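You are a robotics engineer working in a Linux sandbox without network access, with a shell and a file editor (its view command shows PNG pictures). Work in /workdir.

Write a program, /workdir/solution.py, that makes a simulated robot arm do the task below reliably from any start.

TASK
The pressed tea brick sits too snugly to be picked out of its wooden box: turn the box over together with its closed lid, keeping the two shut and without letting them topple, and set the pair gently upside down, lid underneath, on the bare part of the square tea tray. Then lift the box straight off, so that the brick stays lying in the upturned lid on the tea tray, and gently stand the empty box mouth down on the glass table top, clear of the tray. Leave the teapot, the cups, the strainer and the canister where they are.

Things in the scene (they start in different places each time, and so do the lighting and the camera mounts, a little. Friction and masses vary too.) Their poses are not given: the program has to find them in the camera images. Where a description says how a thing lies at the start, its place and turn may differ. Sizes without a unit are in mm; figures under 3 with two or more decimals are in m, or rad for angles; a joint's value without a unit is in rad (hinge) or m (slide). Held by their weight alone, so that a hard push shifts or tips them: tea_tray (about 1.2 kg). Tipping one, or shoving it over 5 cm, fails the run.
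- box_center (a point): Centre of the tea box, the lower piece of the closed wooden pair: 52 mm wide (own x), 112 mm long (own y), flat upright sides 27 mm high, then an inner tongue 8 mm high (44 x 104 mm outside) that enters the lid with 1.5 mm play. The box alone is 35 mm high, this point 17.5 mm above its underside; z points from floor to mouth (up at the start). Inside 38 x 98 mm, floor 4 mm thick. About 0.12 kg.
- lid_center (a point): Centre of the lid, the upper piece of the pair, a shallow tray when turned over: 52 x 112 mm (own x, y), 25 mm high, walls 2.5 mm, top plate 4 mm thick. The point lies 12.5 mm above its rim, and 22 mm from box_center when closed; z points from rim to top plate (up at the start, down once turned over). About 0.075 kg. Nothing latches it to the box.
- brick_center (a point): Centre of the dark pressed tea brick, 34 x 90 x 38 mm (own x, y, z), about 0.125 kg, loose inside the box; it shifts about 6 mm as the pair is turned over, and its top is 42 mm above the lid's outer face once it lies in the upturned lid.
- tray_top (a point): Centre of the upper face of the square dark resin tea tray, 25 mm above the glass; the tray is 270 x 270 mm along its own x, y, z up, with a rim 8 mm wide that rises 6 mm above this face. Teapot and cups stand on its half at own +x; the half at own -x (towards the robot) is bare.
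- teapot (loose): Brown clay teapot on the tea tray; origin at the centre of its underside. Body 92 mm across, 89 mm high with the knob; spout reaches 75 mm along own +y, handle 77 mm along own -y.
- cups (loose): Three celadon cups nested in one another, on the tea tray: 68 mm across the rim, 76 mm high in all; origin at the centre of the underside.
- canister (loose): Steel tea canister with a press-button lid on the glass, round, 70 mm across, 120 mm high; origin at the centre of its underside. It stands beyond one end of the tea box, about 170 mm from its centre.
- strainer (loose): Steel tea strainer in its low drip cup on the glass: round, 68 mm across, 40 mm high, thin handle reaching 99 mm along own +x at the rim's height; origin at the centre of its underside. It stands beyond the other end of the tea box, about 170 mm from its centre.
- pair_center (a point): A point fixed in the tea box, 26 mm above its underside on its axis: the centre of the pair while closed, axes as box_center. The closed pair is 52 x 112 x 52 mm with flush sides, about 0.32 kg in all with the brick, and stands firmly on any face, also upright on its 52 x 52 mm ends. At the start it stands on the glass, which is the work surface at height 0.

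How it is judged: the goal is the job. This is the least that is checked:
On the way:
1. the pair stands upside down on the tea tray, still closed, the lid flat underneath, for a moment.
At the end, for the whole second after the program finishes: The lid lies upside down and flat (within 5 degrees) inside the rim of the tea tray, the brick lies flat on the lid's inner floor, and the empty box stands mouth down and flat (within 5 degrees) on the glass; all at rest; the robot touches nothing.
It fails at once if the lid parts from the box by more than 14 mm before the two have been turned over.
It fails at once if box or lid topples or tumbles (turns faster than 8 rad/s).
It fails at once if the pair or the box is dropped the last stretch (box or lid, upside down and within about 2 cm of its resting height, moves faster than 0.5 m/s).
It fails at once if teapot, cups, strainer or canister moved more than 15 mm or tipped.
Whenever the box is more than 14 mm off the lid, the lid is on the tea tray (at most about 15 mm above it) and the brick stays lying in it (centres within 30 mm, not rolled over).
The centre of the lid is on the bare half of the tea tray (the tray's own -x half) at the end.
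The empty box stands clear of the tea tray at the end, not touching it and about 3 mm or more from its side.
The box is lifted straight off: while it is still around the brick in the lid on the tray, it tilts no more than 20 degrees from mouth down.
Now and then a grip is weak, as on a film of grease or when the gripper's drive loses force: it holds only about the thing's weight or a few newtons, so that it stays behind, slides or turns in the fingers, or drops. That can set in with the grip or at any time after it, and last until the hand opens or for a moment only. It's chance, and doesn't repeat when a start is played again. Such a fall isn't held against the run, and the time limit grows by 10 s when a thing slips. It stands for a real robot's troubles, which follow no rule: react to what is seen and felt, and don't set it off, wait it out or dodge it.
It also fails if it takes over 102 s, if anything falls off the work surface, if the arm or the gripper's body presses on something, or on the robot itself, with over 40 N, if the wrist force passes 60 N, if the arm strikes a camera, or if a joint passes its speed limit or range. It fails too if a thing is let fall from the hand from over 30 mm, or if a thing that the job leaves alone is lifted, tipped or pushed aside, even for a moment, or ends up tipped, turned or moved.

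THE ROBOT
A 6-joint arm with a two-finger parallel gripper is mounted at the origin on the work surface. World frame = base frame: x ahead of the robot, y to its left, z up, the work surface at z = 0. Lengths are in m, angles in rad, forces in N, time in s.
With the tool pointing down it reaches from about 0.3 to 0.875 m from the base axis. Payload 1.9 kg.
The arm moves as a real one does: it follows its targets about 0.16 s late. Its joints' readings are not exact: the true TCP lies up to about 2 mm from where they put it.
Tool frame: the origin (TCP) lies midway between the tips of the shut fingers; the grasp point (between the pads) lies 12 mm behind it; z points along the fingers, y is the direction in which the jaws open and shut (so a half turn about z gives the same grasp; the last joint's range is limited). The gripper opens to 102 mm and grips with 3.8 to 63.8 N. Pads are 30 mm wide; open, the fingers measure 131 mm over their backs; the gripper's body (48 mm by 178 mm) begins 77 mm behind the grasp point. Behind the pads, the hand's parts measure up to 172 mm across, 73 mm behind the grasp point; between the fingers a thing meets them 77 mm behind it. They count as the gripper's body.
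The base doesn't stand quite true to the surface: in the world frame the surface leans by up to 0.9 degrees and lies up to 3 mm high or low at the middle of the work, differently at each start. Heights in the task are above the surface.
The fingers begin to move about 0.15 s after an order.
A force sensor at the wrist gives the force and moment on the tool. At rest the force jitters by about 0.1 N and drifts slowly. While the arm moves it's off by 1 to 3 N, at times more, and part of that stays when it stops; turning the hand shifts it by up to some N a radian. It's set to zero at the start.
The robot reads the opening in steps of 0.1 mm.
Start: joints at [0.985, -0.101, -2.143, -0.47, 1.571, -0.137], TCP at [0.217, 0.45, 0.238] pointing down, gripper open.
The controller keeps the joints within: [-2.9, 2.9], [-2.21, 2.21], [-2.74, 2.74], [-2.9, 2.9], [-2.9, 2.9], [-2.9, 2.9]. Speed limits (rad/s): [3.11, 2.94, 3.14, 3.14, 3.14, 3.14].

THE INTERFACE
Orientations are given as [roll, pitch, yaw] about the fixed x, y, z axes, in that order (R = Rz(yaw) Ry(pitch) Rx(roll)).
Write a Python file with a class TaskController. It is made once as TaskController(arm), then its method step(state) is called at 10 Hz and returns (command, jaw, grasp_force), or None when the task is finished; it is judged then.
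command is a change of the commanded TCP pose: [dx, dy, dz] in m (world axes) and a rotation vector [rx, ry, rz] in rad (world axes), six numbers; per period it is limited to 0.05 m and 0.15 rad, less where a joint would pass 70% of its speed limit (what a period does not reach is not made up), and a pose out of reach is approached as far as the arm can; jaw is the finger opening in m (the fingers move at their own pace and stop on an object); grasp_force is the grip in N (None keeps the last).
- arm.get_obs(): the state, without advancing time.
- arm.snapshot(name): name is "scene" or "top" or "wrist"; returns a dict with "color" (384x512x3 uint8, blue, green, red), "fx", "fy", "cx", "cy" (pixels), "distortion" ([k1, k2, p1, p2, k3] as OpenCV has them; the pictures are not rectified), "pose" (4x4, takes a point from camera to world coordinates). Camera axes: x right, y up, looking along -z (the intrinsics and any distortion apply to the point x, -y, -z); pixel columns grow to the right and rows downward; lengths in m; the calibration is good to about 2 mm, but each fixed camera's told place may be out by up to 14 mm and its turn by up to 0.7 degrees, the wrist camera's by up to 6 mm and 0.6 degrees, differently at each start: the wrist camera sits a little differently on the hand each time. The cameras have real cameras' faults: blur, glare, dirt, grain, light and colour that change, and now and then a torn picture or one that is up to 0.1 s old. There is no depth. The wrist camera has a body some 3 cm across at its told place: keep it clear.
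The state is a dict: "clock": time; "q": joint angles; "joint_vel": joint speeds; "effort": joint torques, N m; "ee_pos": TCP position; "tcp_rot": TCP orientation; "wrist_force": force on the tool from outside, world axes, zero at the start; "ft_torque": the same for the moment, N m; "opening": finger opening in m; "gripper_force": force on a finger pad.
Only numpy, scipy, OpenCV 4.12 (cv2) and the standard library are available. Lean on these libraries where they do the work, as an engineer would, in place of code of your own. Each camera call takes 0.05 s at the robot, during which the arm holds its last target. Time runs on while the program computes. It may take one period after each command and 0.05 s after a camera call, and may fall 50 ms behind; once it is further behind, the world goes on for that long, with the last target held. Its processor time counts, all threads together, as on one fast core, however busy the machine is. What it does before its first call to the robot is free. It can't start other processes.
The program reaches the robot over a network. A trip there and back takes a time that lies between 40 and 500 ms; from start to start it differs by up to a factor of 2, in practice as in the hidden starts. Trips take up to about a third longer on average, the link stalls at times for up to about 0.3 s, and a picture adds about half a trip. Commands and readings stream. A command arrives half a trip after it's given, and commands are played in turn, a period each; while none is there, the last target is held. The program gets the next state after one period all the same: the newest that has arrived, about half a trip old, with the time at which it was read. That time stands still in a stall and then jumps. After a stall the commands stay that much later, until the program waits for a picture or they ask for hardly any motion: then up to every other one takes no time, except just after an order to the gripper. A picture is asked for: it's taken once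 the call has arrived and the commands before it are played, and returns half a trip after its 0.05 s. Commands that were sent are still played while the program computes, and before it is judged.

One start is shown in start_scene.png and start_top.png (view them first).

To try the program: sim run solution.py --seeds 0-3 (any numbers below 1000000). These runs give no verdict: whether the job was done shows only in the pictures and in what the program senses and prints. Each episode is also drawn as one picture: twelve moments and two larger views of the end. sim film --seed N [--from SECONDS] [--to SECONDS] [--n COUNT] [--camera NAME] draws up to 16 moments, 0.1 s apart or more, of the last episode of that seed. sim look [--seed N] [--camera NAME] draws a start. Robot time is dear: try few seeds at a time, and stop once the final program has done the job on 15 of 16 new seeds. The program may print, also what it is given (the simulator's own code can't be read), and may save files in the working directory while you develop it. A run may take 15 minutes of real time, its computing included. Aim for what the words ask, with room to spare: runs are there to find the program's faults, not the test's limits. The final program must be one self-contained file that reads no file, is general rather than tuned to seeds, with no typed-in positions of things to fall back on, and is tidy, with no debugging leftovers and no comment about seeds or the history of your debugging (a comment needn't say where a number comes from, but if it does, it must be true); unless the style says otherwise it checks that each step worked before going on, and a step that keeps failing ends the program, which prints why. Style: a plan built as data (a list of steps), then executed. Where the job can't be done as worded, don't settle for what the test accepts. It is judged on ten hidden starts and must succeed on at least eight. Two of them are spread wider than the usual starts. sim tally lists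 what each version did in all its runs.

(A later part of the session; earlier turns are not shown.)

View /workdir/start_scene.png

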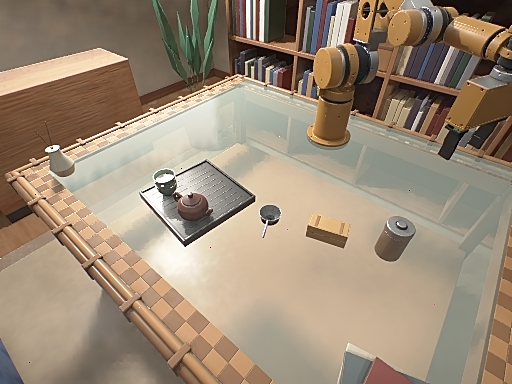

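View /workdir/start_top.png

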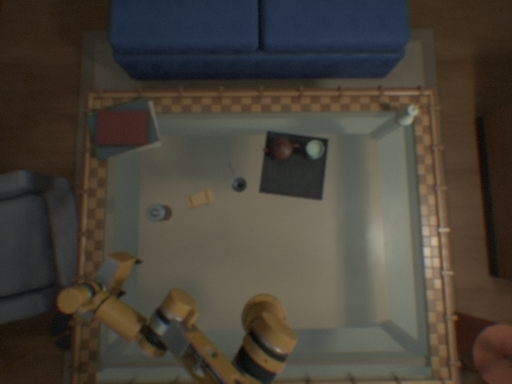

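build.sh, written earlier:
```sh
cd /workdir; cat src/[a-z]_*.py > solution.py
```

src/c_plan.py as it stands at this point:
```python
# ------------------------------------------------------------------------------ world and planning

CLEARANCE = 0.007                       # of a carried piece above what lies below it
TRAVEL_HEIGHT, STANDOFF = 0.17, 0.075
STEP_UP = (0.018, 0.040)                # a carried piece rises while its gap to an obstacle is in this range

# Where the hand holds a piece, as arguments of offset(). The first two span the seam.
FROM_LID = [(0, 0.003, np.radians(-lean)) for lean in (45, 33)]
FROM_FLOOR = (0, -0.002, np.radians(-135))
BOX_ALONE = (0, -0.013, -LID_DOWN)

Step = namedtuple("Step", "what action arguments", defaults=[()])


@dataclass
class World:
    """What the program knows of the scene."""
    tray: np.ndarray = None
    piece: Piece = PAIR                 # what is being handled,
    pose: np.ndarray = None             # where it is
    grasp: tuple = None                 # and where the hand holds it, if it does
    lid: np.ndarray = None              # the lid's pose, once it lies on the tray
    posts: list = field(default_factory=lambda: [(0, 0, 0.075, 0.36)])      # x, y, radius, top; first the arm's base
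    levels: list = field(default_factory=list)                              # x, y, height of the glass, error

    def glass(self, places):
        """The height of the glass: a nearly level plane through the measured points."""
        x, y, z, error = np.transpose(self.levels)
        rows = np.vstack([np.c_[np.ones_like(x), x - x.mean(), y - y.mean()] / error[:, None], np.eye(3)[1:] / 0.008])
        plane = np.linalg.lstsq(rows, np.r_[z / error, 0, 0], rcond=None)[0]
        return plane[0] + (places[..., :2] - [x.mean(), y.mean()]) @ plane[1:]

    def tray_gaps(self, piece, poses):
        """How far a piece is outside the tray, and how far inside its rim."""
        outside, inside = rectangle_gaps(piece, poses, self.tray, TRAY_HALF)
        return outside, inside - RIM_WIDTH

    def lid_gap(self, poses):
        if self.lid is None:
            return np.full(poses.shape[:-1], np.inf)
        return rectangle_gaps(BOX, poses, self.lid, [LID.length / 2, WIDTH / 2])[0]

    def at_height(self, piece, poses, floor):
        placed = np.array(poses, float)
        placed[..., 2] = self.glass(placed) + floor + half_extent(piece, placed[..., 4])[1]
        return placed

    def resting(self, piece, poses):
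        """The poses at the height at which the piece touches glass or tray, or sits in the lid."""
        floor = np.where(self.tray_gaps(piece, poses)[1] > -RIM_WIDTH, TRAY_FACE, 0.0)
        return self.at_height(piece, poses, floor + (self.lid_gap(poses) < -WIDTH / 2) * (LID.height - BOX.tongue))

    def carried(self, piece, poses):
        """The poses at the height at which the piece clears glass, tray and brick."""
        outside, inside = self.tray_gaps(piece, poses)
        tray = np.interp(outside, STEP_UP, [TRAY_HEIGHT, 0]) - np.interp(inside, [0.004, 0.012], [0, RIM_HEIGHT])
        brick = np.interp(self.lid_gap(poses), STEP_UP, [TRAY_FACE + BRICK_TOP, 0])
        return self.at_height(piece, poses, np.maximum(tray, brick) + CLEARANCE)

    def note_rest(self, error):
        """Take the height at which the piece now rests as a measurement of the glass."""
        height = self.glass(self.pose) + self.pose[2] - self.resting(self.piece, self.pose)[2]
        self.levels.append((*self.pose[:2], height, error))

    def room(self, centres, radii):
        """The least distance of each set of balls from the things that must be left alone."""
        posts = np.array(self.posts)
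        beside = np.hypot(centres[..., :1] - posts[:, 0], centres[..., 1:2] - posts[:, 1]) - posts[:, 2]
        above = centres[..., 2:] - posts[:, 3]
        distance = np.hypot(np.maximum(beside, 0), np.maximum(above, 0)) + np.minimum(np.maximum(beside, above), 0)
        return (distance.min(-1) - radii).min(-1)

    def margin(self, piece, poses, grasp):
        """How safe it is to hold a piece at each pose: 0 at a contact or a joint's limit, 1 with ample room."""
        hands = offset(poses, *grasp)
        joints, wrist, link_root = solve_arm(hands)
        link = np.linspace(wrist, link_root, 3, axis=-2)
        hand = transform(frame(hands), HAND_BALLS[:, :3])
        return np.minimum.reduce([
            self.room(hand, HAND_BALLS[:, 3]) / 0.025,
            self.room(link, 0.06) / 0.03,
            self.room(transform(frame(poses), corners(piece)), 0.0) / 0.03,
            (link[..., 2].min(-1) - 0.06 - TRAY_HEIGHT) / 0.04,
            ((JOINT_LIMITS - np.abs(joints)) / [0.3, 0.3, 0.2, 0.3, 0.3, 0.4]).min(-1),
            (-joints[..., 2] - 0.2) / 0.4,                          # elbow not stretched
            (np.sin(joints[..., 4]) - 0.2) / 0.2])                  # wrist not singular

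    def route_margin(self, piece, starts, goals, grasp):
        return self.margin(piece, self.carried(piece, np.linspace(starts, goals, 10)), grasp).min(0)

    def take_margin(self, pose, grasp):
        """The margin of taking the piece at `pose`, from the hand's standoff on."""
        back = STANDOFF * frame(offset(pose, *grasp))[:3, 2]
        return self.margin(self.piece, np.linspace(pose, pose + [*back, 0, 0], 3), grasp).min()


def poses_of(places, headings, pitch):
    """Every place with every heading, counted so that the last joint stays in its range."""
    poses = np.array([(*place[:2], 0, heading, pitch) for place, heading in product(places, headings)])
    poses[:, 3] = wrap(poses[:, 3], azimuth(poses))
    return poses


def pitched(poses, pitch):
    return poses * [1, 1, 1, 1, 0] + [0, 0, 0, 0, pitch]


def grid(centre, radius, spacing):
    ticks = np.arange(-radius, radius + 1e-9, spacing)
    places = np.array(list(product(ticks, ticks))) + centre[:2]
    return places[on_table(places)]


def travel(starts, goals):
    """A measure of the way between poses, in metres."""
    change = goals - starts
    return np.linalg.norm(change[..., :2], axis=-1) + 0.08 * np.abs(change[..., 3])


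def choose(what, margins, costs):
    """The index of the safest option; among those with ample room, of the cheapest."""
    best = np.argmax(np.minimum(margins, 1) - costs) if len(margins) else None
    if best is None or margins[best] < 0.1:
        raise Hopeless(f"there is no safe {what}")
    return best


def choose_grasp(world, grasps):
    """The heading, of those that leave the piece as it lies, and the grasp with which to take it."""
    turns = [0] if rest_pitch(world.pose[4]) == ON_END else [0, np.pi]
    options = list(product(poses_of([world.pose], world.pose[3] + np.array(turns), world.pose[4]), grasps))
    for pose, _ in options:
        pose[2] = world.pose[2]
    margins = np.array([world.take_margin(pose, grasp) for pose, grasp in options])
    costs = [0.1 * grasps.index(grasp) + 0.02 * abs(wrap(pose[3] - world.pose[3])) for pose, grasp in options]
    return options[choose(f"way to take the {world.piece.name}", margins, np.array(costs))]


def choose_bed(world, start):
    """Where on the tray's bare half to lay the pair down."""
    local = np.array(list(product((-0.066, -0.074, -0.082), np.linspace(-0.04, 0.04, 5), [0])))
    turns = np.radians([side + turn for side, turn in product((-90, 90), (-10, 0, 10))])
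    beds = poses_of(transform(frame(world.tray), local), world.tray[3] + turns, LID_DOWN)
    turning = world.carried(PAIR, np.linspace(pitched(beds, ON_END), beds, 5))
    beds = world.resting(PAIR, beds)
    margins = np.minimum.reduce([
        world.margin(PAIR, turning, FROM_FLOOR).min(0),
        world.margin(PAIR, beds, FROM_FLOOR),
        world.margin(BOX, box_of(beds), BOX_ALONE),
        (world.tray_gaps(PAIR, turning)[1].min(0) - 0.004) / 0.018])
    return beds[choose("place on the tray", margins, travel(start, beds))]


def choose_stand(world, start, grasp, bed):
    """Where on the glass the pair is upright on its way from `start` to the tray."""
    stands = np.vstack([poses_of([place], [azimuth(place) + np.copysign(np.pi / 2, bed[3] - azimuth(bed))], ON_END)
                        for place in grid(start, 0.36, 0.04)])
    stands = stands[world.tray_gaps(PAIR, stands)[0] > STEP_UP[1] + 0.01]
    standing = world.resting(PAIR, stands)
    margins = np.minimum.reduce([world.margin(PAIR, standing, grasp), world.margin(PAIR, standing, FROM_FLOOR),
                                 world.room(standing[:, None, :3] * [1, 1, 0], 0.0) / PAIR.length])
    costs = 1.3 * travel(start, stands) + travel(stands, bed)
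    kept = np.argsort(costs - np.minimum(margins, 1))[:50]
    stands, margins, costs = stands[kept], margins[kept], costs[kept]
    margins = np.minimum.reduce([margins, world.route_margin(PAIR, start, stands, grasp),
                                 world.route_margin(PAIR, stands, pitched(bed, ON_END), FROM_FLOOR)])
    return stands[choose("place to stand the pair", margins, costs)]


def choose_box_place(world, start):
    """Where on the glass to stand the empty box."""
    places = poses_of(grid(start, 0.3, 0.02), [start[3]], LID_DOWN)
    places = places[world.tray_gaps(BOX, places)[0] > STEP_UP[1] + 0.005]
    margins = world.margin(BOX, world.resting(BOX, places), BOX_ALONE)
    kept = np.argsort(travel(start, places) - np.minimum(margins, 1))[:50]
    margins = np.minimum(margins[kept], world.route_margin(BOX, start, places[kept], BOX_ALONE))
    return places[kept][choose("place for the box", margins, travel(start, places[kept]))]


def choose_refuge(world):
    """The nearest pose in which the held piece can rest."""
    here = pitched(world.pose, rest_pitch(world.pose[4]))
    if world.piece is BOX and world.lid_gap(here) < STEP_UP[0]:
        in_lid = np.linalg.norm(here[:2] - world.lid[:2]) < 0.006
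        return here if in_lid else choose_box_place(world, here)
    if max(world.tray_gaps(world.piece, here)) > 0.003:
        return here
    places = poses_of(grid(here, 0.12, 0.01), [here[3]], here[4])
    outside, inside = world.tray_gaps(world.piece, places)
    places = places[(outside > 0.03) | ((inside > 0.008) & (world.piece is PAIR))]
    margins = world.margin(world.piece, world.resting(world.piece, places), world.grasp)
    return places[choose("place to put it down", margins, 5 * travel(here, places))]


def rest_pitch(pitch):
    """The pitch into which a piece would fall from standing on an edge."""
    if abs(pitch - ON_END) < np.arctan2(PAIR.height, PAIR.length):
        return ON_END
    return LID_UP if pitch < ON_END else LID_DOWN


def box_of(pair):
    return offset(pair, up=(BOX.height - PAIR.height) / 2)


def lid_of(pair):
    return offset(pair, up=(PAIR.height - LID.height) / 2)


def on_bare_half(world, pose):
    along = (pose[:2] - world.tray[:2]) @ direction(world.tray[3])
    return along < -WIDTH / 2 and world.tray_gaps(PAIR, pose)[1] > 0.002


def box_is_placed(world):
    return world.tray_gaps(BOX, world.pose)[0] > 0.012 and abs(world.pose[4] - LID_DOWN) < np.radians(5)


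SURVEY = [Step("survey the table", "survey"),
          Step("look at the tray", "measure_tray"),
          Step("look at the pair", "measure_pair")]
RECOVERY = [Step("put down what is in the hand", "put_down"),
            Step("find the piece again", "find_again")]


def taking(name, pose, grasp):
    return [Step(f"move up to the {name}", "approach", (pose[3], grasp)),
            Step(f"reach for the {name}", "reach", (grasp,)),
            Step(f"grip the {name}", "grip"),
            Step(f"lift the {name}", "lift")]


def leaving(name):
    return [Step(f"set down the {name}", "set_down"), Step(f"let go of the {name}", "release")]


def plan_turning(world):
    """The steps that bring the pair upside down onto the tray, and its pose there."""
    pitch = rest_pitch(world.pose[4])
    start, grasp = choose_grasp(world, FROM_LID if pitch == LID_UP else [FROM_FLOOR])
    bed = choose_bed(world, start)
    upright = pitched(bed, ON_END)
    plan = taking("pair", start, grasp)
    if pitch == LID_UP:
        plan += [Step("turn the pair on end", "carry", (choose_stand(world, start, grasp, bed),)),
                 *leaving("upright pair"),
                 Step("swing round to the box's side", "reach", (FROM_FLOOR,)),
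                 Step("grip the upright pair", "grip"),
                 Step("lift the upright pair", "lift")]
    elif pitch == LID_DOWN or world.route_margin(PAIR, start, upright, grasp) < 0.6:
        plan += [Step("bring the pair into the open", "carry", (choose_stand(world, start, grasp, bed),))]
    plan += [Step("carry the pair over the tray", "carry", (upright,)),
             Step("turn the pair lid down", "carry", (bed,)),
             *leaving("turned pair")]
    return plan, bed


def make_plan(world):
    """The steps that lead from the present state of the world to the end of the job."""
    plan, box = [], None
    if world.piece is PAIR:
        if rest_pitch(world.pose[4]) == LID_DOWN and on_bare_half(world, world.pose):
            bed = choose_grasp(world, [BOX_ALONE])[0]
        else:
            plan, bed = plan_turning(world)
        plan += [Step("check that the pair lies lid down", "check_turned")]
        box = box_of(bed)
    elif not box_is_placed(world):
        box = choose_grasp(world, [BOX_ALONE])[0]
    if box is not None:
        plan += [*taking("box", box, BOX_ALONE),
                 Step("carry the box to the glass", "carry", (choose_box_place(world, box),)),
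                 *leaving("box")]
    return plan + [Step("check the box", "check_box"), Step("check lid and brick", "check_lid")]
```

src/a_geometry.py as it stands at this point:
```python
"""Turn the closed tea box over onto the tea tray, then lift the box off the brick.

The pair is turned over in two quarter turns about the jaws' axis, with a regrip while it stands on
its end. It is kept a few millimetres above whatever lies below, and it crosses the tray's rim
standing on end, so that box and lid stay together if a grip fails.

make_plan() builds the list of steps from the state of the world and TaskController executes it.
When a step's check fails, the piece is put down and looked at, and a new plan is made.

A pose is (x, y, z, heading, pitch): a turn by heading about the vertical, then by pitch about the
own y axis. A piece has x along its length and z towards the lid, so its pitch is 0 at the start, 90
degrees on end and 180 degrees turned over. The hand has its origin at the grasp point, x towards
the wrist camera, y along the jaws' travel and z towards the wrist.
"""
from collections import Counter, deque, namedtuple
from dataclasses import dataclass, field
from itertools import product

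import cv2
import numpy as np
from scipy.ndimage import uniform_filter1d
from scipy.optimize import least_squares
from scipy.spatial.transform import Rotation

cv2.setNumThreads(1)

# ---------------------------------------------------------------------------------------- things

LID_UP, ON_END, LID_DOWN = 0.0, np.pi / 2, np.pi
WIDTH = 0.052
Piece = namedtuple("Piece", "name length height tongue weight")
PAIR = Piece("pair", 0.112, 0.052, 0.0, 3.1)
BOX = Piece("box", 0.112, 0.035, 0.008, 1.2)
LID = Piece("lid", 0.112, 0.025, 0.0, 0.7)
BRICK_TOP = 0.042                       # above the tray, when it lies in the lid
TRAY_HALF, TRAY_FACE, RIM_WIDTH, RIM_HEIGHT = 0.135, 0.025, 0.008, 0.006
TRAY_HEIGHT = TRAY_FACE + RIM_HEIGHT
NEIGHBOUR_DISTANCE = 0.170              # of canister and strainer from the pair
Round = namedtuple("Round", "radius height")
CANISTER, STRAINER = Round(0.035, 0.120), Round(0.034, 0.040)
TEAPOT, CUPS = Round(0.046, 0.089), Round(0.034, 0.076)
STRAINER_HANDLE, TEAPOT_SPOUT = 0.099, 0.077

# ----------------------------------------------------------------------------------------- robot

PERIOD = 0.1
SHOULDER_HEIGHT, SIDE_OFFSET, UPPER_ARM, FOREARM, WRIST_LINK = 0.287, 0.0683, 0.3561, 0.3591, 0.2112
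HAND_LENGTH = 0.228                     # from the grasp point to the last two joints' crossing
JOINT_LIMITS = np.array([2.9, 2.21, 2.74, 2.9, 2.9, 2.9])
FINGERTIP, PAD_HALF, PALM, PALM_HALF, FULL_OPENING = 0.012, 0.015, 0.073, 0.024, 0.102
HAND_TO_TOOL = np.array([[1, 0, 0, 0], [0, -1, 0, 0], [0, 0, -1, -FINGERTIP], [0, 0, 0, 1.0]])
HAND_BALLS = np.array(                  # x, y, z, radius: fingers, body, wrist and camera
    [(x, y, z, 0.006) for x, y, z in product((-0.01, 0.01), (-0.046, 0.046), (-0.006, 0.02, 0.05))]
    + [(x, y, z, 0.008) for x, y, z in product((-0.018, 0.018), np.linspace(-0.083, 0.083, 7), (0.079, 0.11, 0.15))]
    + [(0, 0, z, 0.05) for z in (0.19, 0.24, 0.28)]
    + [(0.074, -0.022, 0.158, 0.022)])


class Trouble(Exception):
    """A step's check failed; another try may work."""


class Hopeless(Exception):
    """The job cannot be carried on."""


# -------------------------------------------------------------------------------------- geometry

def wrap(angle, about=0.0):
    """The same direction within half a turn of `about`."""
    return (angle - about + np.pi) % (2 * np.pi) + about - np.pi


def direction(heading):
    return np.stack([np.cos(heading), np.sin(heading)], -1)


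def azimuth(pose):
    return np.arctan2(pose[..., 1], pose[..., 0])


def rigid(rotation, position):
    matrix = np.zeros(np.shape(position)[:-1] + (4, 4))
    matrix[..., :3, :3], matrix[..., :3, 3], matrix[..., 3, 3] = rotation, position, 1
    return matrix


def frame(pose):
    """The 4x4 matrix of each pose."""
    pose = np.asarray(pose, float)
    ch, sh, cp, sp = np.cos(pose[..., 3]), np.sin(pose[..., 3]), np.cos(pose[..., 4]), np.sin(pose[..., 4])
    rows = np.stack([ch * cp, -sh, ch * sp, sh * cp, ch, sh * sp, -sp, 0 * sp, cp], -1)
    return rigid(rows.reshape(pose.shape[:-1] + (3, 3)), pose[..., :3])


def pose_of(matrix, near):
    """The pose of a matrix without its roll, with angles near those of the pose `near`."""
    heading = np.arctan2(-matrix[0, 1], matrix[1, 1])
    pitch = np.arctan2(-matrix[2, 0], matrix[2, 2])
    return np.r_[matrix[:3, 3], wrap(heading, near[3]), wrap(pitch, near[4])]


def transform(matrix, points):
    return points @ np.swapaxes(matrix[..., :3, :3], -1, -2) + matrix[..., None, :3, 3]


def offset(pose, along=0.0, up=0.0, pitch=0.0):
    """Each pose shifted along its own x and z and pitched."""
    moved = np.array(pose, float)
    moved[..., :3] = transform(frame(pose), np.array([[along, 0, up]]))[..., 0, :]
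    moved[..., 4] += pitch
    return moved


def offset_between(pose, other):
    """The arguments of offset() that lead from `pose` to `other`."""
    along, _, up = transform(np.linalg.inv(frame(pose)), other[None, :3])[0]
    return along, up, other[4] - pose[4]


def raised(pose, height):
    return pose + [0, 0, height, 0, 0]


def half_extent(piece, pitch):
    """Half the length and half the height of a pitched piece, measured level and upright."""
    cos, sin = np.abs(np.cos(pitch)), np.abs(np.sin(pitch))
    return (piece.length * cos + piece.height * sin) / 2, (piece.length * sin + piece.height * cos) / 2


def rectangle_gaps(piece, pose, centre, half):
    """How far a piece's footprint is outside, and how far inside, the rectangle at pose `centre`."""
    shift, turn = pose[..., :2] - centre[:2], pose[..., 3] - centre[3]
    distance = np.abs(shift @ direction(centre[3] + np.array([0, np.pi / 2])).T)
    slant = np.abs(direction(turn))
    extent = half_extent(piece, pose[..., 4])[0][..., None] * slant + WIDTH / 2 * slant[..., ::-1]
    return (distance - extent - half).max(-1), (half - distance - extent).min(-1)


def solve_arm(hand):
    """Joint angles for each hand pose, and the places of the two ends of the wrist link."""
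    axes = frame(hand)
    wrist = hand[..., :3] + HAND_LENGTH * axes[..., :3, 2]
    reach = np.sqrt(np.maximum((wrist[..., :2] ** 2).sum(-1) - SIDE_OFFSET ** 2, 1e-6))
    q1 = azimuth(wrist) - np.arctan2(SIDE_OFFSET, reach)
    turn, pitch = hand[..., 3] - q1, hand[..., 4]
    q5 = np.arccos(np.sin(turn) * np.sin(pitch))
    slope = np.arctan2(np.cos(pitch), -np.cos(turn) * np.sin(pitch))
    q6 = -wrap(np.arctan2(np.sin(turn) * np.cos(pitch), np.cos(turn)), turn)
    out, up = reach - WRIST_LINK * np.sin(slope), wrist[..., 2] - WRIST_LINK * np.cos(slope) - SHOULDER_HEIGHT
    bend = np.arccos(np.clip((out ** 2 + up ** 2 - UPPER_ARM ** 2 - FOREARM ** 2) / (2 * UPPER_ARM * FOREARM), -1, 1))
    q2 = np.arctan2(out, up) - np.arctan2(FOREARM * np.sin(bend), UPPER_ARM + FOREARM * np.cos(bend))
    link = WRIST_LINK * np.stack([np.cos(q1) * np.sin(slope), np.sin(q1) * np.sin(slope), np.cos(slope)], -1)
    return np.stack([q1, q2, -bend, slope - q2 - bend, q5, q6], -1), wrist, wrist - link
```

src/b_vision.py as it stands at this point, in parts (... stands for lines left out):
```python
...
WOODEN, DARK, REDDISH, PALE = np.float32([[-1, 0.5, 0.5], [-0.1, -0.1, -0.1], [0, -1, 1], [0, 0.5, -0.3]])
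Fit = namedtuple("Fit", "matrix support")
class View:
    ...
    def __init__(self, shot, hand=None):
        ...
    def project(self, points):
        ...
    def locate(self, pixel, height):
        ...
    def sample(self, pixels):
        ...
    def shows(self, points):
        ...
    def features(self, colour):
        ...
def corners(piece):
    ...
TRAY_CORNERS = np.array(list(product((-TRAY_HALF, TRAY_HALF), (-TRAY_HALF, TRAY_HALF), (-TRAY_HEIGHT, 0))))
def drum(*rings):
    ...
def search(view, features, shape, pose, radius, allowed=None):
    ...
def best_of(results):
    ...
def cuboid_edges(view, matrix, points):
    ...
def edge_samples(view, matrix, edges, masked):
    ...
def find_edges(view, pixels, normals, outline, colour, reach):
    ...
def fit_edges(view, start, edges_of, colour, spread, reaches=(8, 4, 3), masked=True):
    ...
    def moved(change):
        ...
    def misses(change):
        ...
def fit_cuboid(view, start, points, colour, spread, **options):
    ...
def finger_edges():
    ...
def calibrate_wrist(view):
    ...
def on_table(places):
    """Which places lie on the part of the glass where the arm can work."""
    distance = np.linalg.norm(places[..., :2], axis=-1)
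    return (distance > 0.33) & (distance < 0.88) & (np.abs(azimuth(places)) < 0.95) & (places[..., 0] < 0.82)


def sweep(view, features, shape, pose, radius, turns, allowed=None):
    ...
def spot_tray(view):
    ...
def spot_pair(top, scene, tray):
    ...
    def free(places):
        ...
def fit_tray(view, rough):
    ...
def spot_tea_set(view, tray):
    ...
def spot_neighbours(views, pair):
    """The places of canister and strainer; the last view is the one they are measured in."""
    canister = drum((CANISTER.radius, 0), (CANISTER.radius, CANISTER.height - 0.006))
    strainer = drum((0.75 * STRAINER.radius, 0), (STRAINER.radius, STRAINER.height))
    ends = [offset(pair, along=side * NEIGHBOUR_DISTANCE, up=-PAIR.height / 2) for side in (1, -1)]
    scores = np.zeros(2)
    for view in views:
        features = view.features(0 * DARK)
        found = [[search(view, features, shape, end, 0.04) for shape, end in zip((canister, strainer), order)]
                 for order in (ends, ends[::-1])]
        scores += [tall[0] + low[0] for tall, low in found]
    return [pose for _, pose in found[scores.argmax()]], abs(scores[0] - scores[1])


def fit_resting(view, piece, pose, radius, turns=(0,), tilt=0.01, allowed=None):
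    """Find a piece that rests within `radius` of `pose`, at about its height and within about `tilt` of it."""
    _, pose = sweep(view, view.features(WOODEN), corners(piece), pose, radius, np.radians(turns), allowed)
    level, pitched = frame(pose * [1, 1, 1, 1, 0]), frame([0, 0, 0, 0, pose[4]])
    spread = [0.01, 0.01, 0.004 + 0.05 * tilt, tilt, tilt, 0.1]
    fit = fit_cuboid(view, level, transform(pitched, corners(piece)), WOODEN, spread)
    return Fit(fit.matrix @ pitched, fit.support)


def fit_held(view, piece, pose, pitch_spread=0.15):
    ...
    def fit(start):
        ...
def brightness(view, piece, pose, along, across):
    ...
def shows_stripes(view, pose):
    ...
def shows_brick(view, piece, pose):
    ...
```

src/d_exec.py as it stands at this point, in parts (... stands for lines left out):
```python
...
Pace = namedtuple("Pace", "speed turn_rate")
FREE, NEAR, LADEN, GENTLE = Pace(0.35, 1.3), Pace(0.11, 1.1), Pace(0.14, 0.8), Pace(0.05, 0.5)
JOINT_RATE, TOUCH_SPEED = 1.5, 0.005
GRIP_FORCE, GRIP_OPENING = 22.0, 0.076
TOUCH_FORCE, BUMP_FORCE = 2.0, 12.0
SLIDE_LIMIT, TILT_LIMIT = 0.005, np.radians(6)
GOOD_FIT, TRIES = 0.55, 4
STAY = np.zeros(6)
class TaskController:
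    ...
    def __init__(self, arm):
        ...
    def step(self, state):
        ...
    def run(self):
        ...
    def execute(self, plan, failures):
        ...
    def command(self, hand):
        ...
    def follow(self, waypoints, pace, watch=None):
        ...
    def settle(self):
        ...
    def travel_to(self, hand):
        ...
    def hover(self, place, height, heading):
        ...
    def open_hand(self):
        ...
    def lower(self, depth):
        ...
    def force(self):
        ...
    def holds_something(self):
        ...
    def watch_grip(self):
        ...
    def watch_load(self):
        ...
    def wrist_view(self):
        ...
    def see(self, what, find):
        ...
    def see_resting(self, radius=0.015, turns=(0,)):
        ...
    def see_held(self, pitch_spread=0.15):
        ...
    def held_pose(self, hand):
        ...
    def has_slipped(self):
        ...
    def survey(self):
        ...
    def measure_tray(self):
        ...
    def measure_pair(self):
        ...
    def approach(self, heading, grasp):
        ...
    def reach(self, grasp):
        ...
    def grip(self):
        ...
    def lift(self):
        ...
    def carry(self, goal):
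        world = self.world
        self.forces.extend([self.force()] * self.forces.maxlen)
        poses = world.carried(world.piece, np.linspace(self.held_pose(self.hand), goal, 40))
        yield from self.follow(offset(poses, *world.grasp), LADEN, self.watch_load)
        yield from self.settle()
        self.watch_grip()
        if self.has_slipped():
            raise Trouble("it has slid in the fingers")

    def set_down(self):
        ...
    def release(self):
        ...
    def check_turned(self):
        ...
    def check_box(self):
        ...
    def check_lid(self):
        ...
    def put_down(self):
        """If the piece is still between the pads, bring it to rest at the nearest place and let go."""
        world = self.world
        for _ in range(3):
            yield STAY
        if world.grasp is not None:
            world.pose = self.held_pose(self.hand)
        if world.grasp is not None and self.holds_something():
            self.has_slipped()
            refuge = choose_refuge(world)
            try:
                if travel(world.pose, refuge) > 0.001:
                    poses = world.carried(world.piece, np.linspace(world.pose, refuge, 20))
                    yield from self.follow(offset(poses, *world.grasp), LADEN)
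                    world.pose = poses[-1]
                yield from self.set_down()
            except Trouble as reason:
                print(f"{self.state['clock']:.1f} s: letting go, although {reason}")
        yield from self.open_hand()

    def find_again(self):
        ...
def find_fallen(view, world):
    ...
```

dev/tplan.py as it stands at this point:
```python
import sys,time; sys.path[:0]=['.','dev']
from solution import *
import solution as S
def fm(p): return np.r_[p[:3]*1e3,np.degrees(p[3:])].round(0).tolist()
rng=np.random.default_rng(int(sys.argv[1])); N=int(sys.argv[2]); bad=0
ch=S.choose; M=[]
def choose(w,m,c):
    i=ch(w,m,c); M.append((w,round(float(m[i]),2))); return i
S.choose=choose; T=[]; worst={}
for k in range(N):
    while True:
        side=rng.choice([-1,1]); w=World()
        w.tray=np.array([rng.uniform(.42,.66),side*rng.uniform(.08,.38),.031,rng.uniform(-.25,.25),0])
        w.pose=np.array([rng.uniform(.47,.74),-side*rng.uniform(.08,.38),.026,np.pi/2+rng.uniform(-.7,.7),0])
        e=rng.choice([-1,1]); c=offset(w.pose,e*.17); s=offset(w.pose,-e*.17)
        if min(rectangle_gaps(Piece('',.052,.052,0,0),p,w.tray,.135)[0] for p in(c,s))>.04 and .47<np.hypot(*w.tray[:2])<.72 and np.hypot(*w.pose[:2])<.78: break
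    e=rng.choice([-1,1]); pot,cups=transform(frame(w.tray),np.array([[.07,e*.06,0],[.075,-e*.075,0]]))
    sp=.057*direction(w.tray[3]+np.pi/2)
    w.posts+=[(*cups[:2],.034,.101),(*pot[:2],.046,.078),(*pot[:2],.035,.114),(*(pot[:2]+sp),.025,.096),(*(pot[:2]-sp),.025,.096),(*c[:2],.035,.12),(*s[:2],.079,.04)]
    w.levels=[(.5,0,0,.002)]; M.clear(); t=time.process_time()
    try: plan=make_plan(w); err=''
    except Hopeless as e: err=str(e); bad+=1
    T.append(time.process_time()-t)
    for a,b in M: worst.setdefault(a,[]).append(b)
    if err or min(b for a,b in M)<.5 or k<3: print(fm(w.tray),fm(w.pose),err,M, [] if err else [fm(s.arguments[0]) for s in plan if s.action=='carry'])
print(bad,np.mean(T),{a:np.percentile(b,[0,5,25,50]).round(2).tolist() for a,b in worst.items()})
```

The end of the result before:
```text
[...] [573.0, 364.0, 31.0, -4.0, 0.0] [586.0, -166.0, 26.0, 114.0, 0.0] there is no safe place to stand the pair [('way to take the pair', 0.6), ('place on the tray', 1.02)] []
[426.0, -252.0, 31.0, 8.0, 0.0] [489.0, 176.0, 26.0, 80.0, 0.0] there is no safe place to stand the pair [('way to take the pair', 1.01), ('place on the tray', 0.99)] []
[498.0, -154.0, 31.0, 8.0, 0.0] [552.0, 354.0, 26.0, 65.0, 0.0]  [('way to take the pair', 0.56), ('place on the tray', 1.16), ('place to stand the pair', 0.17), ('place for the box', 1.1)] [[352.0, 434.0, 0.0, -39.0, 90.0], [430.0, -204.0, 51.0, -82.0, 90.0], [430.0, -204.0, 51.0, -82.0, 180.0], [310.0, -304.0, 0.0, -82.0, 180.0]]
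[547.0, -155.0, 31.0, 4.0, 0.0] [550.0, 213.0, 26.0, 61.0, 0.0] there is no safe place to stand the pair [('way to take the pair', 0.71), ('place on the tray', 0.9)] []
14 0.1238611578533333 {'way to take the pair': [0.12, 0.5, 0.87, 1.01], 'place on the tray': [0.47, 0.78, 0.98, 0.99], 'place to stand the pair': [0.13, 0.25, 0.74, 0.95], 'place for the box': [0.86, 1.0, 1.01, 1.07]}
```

```bash
cd /workdir; python3 - <<'E'
s=open('src/c_plan.py').read()
def rep(a,b):
    global s
    assert s.count(a)==1,a
    s=s.replace(a,b)
def between(a,b,new):
    global s
    i=s.index(a); j=s.index(b,i); s=s[:i]+new+s[j:]
rep("for lean in (45, 33)]","for lean in (45, 34, 23)]")
rep("The first two span the seam.","All but the last span the seam.")
rep("BOX_ALONE = (0","FROM_ABOVE = (0, -0.002, 0)\nBOX_ALONE = (0")
rep('''defaults=[()])
''','''defaults=[()])
Choice = namedtuple("Choice", "margin option")
AMPLE, SCANT = 0.7, 0.15                # margins: no need to look further, and too little to try
''')
between("    def route_margin","    def take_margin",'''    def route(self, piece, starts, goals, bow=0.0, count=12):
        """Carried poses from each start to its goal, round the arm's base and bowed outwards by `bow`."""
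        poses = np.linspace(starts, goals, count)
        radius, angle = (np.linspace(measure(starts), measure(goals), count)
                         for measure in (lambda pose: np.linalg.norm(pose[..., :2], axis=-1), azimuth))
        radius = (radius.T + bow * np.sin(np.linspace(0, np.pi, count))).T
        poses[..., :2] = radius[..., None] * direction(angle)
        return self.carried(piece, poses)

    def route_margin(self, piece, starts, goals, grasp):
        """The margin of the best route from each start to its goal, and that route's bow."""
        margins = np.array([self.margin(piece, self.route(piece, starts, goals, bow), grasp).min(0) for bow in BOWS])
        return margins.max(0), np.array(BOWS)[np.minimum(margins, 0.9 * margins.max(0).clip(0, 1)).argmax(0)]

''')
rep("STEP_UP = (","BOWS = (0.0, -0.05, -0.1, 0.05)\nSTEP_UP = (")
between("def choose(what","def rest_pitch",'''def choose(options, margins, costs):
    """The safest option; among those with ample room, the cheapest."""
    best = np.argmax(np.minimum(margins, 1) - costs)
    return Choice(margins[best], options[best])


def insist(choice, what):
    if choice.margin < SCANT:
        raise Hopeless(f"there is no safe {what}")
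    return choice.option


def ways_to_take(world, grasps):
    """Each grasp at each heading that leaves the piece as it lies, the preferable first."""
    turns = [0] if rest_pitch(world.pose[4]) == ON_END else [0, np.pi]
    poses = raised(poses_of([world.pose], world.pose[3] + np.array(turns), world.pose[4]), world.pose[2])
    ways = [Choice(world.take_margin(pose, grasp), (pose, grasp)) for grasp, pose in product(grasps, poses)]
    return sorted(ways, key=lambda way: -min(way.margin, AMPLE))


def choose_bed(world, start, side):
    """Where on the tray's bare half to lay the pair down, heading for the given side of the tray."""
    local = np.array(list(product((-0.066, -0.074, -0.082), np.linspace(-0.04, 0.04, 5), [0])))
    headings = world.tray[3] + np.radians(90 * side + np.array([-10, 0, 10]))
    beds = world.resting(PAIR, poses_of(transform(frame(world.tray), local), headings, LID_DOWN))
    turning = world.route(PAIR, pitched(beds, ON_END), beds, count=5)
    margins = np.minimum.reduce([
        world.margin(PAIR, turning, FROM_FLOOR).min(0),
        world.margin(PAIR, beds, FROM_FLOOR),
        world.margin(BOX, box_of(beds), BOX_ALONE),
        (world.tray_gaps(PAIR, turning)[1].min(0) - 0.004) / 0.018])
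    return choose(beds, margins, travel(start, beds))


def open_places(world, start, side, pitch):
    """Resting poses of the pair on the glass, at right angles to the way from the arm's base."""
    places = grid(start, 0.36, 0.04)
    poses = np.c_[places, 0 * places[:, 0], azimuth(places) + side * np.pi / 2, 0 * places[:, 0] + pitch]
    return world.resting(PAIR, poses[world.tray_gaps(PAIR, poses)[0] > STEP_UP[1] + 0.01])


def choose_stand(world, start, grasp, side, upright):
    """Where on the glass the pair is on end, on its way from `start` to `upright` over the tray."""
    stands = open_places(world, start, side, ON_END)
    margins = np.minimum.reduce([world.margin(PAIR, stands, grasp), world.margin(PAIR, stands, FROM_FLOOR),
                                 world.room(stands[:, None, :3] * [1, 1, 0], 0.0) / (0.8 * PAIR.length)])
    costs = 1.3 * travel(start, stands) + travel(stands, upright)
    kept = np.argsort(costs - np.minimum(margins, 1))[:25]
    margins = np.minimum.reduce([margins[kept], world.route_margin(PAIR, start, stands[kept], grasp)[0],
                                 world.route_margin(PAIR, stands[kept], upright, FROM_FLOOR)[0]])
    return choose(stands[kept], margins, costs[kept])


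def choose_turning(world):
    """How to take the pair, where to stand it and where to lay it down."""
    best = Choice(-np.inf, None)
    for way in ways_to_take(world, FROM_LID if rest_pitch(world.pose[4]) == LID_UP else [FROM_FLOOR]):
        start, grasp = way.option
        for side in np.copysign(1, start[3] - azimuth(start)) * np.array([1, -1]):
            if best.margin < min(way.margin, AMPLE):
                bed = choose_bed(world, start, side)
                stand = choose_stand(world, start, grasp, side, pitched(bed.option, ON_END))
                margin = min(way.margin, bed.margin, stand.margin)
                if margin > best.margin:
                    best = Choice(margin, (start, grasp, stand.option, bed.option))
    return best


def choose_shift(world):
    """How to take the pair from above, and where to move it so that the hand has room to lean."""
    margin, (start, grasp) = ways_to_take(world, [FROM_ABOVE])[0]
    places = open_places(world, start, np.copysign(1, start[3] - azimuth(start)), LID_UP)
    margins = np.minimum.reduce([world.margin(PAIR, places, FROM_LID[0]), world.route_margin(PAIR, start, places, grasp)[0],
                                 world.margin(PAIR, world.resting(PAIR, pitched(places, ON_END)), FROM_LID[0])])
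    place = choose(places, np.minimum(margins, margin), travel(start, places))
    return Choice(place.margin, (start, place.option))


def choose_box_place(world, start):
    """Where on the glass to stand the empty box."""
    places = poses_of(grid(start, 0.3, 0.02), [start[3]], LID_DOWN)
    places = places[world.tray_gaps(BOX, places)[0] > STEP_UP[1] + 0.005]
    margins = world.margin(BOX, world.resting(BOX, places), BOX_ALONE)
    kept = np.argsort(travel(start, places) - np.minimum(margins, 1))[:25]
    margins = np.minimum(margins[kept], world.route_margin(BOX, start, places[kept], BOX_ALONE)[0])
    return insist(choose(places[kept], margins, travel(start, places[kept])), "place for the box")


def choose_refuge(world):
    """The nearest pose in which the held piece can rest."""
    here = pitched(world.pose, rest_pitch(world.pose[4]))
    if world.piece is BOX and world.lid_gap(here) < STEP_UP[0]:
        in_lid = np.linalg.norm(here[:2] - world.lid[:2]) < 0.006
        return here if in_lid else choose_box_place(world, here)
    if max(world.tray_gaps(world.piece, here)) > 0.003:
        return here
    places = poses_of(grid(here, 0.12, 0.01), [here[3]], here[4])
    outside, inside = world.tray_gaps(world.piece, places)
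    places = places[(outside > 0.03) | ((inside > 0.008) & (world.piece is PAIR))]
    margins = world.margin(world.piece, world.resting(world.piece, places), world.grasp)
    return choose(places, margins, 5 * travel(here, places)).option


''')
s=s[:s.index("def plan_turning")]+'''def plan_turning(world):
    """The steps that bring the pair upside down onto the tray, and its pose there."""
    pitch, choice = rest_pitch(world.pose[4]), choose_turning(world)
    plan = []
    if pitch == LID_UP and choice.margin < AMPLE:
        shift = choose_shift(world)
        start, place = shift.option
        after = choose_turning(replace(world, pose=place))
        if min(shift.margin, after.margin) > choice.margin + SCANT:
            choice = after
            plan += [*taking("pair", start, FROM_ABOVE), Step("move the pair into the open", "carry", (place,)), *leaving("pair")]
    start, grasp, stand, bed = insist(choice, "way to turn the pair over")
    upright = pitched(bed, ON_END)
    plan += taking("pair", start, grasp)
    if pitch == LID_UP:
        plan += [Step("turn the pair on end", "carry", (stand,)),
                 *leaving("upright pair"),
                 Step("swing round to the box's side", "reach", (FROM_FLOOR,)),
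                 Step("grip the upright pair", "grip"),
                 Step("lift the upright pair", "lift")]
    elif pitch == LID_DOWN or world.route_margin(PAIR, start, upright, grasp)[0] < min(choice.margin, AMPLE):
        plan += [Step("bring the pair into the open", "carry", (stand,))]
    plan += [Step("carry the pair over the tray", "carry", (upright,)),
             Step("turn the pair lid down", "carry", (bed,)),
             *leaving("turned pair")]
    return plan, bed


def make_plan(world):
    """The steps that lead from the present state of the world to the end of the job."""
    plan, box = [], None
    if world.piece is PAIR:
        bed = world.pose
        if rest_pitch(bed[4]) != LID_DOWN or not on_bare_half(world, bed):
            plan, bed = plan_turning(world)
        plan += [Step("check that the pair lies lid down", "check_turned")]
        box = box_of(bed)
    elif not box_is_placed(world):
        box = insist(ways_to_take(world, [BOX_ALONE])[0], "way to take the box")[0]
    if box is not None:
        plan += [*taking("box", box, BOX_ALONE),
                 Step("carry the box to the glass", "carry", (choose_box_place(world, box),)),
                 *leaving("box")]
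    return plan + [Step("check the box", "check_box"), Step("check lid and brick", "check_lid")]


'''
open('src/c_plan.py','w').write(s)

s=open('src/a_geometry.py').read()
rep("import dataclass, field","import dataclass, field, replace")
open('src/a_geometry.py','w').write(s)

s=open('src/b_vision.py').read()
rep('''    return (distance > 0.33) & (distance < 0.88) & (np.abs(azimuth(places)) < 0.95) & (places[..., 0] < 0.82)''',
'''    return (distance > 0.33) & (distance < 0.88) & (np.abs(places[..., :2] - [0.54, 0]) < [0.28, 0.52]).all(-1)''')
rep('''    return [pose for _, pose in found[scores.argmax()]], abs(scores[0] - scores[1])
''','''    return [pose for _, pose in found[scores.argmax()]]


def spot_handle(view, strainer):
    """The direction of the strainer's handle: the ray along which a thin line stands out most."""
    rays = direction(np.radians(np.arange(0, 360, 2)))[:, None]
    on_ray = strainer[:2] + rays * np.linspace(STRAINER.radius + 0.015, STRAINER_HANDLE, 12)[:, None]
    left, middle, right = (np.log(view.sample(view.project(np.dstack(
        [on_ray + shift * rays[..., ::-1] * [1, -1], np.full(on_ray.shape[:2], strainer[2] + STRAINER.height)]))).mean(-1))
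        for shift in (-0.006, 0, 0.006))
    return rays[np.median(np.abs(2 * middle - left - right) - np.abs(left - right), axis=1).argmax(), 0]
''')
open('src/b_vision.py','w').write(s)

s=open('src/d_exec.py').read()
rep('''world.pose)[0]
        world.posts += [(*canister[:2], *CANISTER), (*strainer[:2], STRAINER_HANDLE - 0.02, STRAINER.height)]''','''world.pose)
        handle = spot_handle(view, strainer)
        world.posts += [(*canister[:2], *CANISTER), (*strainer[:2], *STRAINER),
                        (*(strainer[:2] + (STRAINER_HANDLE - 0.025) * handle), 0.025, STRAINER.height)]''')
rep('''        poses = world.carried(world.piece, np.linspace(self.held_pose(self.hand), goal, 40))
''','''        start = self.held_pose(self.hand)
        bow = world.route_margin(world.piece, start, goal, world.grasp)[1] if travel(start, goal) > 0.05 else 0.0
        poses = world.route(world.piece, start, goal, bow, count=40)
''')
rep("world.carried(world.piece, np.linspace(world.pose, refuge, 20))","world.route(world.piece, world.pose, refuge, count=20)")
open('src/d_exec.py','w').write(s)

s=open('dev/tplan.py').read()
between("ch=S.choose","T=[]",'''ch=S.insist; M=[]
def insist(c,w):
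    M.append((w,round(float(c.margin),2))); return ch(c,w)
S.insist=insist; ''')
rep("(*s[:2],.079,.04)]","(*s[:2],.034,.04),(*(s[:2]+.074*direction(rng.uniform(-.7,.7))),.025,.04)]")
rep("if err or","if not err and len(plan)>27: worst.setdefault('shift',[]).append(1)\n    if err or")
rep("print(bad,np.mean(T),","print(bad,np.mean(T),np.max(T),len(worst.get('shift',[])),")
open('dev/tplan.py','w').write(s)
E
sh dev/build.sh; python3 dev/tplan.py 0 200
```

```text
[485.0, 92.0, 31.0, -14.0, 0.0] [690.0, -354.0, 26.0, 99.0, 0.0]  [('way to turn the pair over', 0.89), ('place for the box', 1.07)] [[330.0, -154.0, 56.0, 65.0, 90.0], [430.0, 147.0, 51.0, 86.0, 90.0], [430.0, 147.0, 51.0, 86.0, 180.0], [310.0, 307.0, 0.0, 86.0, 180.0]]
[585.0, 197.0, 31.0, -10.0, 0.0] [665.0, -238.0, 26.0, 75.0, 0.0]  [('way to turn the pair over', 0.98), ('place for the box', 1.07)] [[585.0, -158.0, 56.0, -105.0, 90.0], [513.0, 169.0, 51.0, -110.0, 90.0], [513.0, 169.0, 51.0, -110.0, 180.0], [373.0, 249.0, 0.0, -110.0, 180.0]]
[506.0, -251.0, 31.0, -5.0, 0.0] [630.0, 181.0, 26.0, 81.0, 0.0]  [('way to turn the pair over', 1.02), ('place for the box', 1.12)] [[550.0, 141.0, 56.0, 104.0, 90.0], [436.0, -205.0, 51.0, 85.0, 90.0], [436.0, -205.0, 51.0, 85.0, 180.0], [436.0, -5.0, 0.0, 85.0, 180.0]]
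[476.0, -321.0, 31.0, 12.0, 0.0] [542.0, 242.0, 26.0, 85.0, 0.0]  [('way to turn the pair over', 0.46), ('place for the box', 1.07)] [[382.0, 202.0, 56.0, -62.0, 90.0], [420.0, -374.0, 51.0, -88.0, 90.0], [420.0, -374.0, 51.0, -88.0, 180.0], [280.0, -434.0, 0.0, -88.0, 180.0]]
[639.0, -310.0, 31.0, 12.0, 0.0] [504.0, 102.0, 26.0, 56.0, 0.0]  [('way to turn the pair over', 0.26), ('place for the box', 1.48)] [[384.0, -258.0, 56.0, -124.0, 90.0], [567.0, -366.0, 51.0, -68.0, 90.0], [567.0, -366.0, 51.0, -68.0, 180.0], [427.0, -366.0, 0.0, -68.0, 180.0]]
[461.0, -198.0, 31.0, 7.0, 0.0] [589.0, 257.0, 26.0, 60.0, 0.0]  [('way to turn the pair over', 0.19), ('place for the box', 1.09)] [[629.0, 137.0, 56.0, 102.0, 90.0], [390.0, -227.0, 51.0, 87.0, 90.0], [390.0, -227.0, 51.0, 87.0, 180.0], [410.0, -447.0, 0.0, 87.0, 180.0]]
[456.0, 257.0, 31.0, 6.0, 0.0] [507.0, -174.0, 26.0, 107.0, 0.0]  [('way to turn the pair over', 0.28), ('place for the box', 1.54)] [[627.0, -54.0, 56.0, -95.0, 90.0], [371.0, 289.0, 51.0, -84.0, 90.0], [371.0, 289.0, 51.0, -84.0, 180.0], [371.0, 489.0, 0.0, -84.0, 180.0]]
[464.0, 206.0, 31.0, -3.0, 0.0] [502.0, -208.0, 26.0, 100.0, 0.0]  [('way to turn the pair over', 0.34), ('place for the box', 1.64)] [[342.0, -328.0, 56.0, 46.0, 90.0], [400.0, 250.0, 51.0, 97.0, 90.0], [400.0, 250.0, 51.0, 97.0, 180.0], [420.0, 450.0, 0.0, 97.0, 180.0]]
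[450.0, -218.0, 31.0, 8.0, 0.0] [661.0, 191.0, 26.0, 90.0, 0.0]  [('way to turn the pair over', 0.48), ('place for the box', 0.82)] [[461.0, 111.0, 56.0, 104.0, 90.0], [371.0, -188.0, 51.0, 88.0, 90.0], [371.0, -188.0, 51.0, 88.0, 180.0], [411.0, -468.0, 0.0, 88.0, 180.0]]
[457.0, -169.0, 31.0, 14.0, 0.0] [483.0, 331.0, 26.0, 63.0, 0.0]  [('way to turn the pair over', 0.42), ('place for the box', 0.5)] [[283.0, 251.0, 56.0, 132.0, 90.0], [388.0, -165.0, 51.0, 104.0, 90.0], [388.0, -165.0, 51.0, 104.0, 180.0], [568.0, -385.0, 0.0, 104.0, 180.0]]
[422.0, -354.0, 31.0, 10.0, 0.0] [496.0, 285.0, 26.0, 89.0, 0.0]  [('way to turn the pair over', 0.31), ('place for the box', 0.88)] [[376.0, 85.0, 56.0, 103.0, 90.0], [342.0, -327.0, 51.0, 90.0, 90.0], [342.0, -327.0, 51.0, 90.0, 180.0], [462.0, -67.0, 0.0, 90.0, 180.0]]
[434.0, -287.0, 31.0, 13.0, 0.0] [648.0, 150.0, 26.0, 93.0, 0.0] there is no safe place for the box [('way to turn the pair over', 0.49), ('place for the box', -0.42)] []
[502.0, -136.0, 31.0, 7.0, 0.0] [642.0, 232.0, 26.0, 51.0, 0.0]  [('way to turn the pair over', 0.21), ('place for the box', 1.0)] [[402.0, 232.0, 56.0, 120.0, 90.0], [424.0, -105.0, 51.0, 97.0, 90.0], [424.0, -105.0, 51.0, 97.0, 180.0], [464.0, -385.0, 0.0, 97.0, 180.0]]
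[462.0, 236.0, 31.0, -8.0, 0.0] [647.0, -172.0, 26.0, 130.0, 0.0] there is no safe way to turn the pair over [('way to turn the pair over', -0.3)] []
2 0.5187135597100004 2.9838320070000037 3 {'way to turn the pair over': [-0.3, 0.49, 0.74, 0.89], 'place for the box': [-0.42, 0.94, 1.0, 1.07], 'shift': [1.0, 1.0, 1.0, 1.0]}
```

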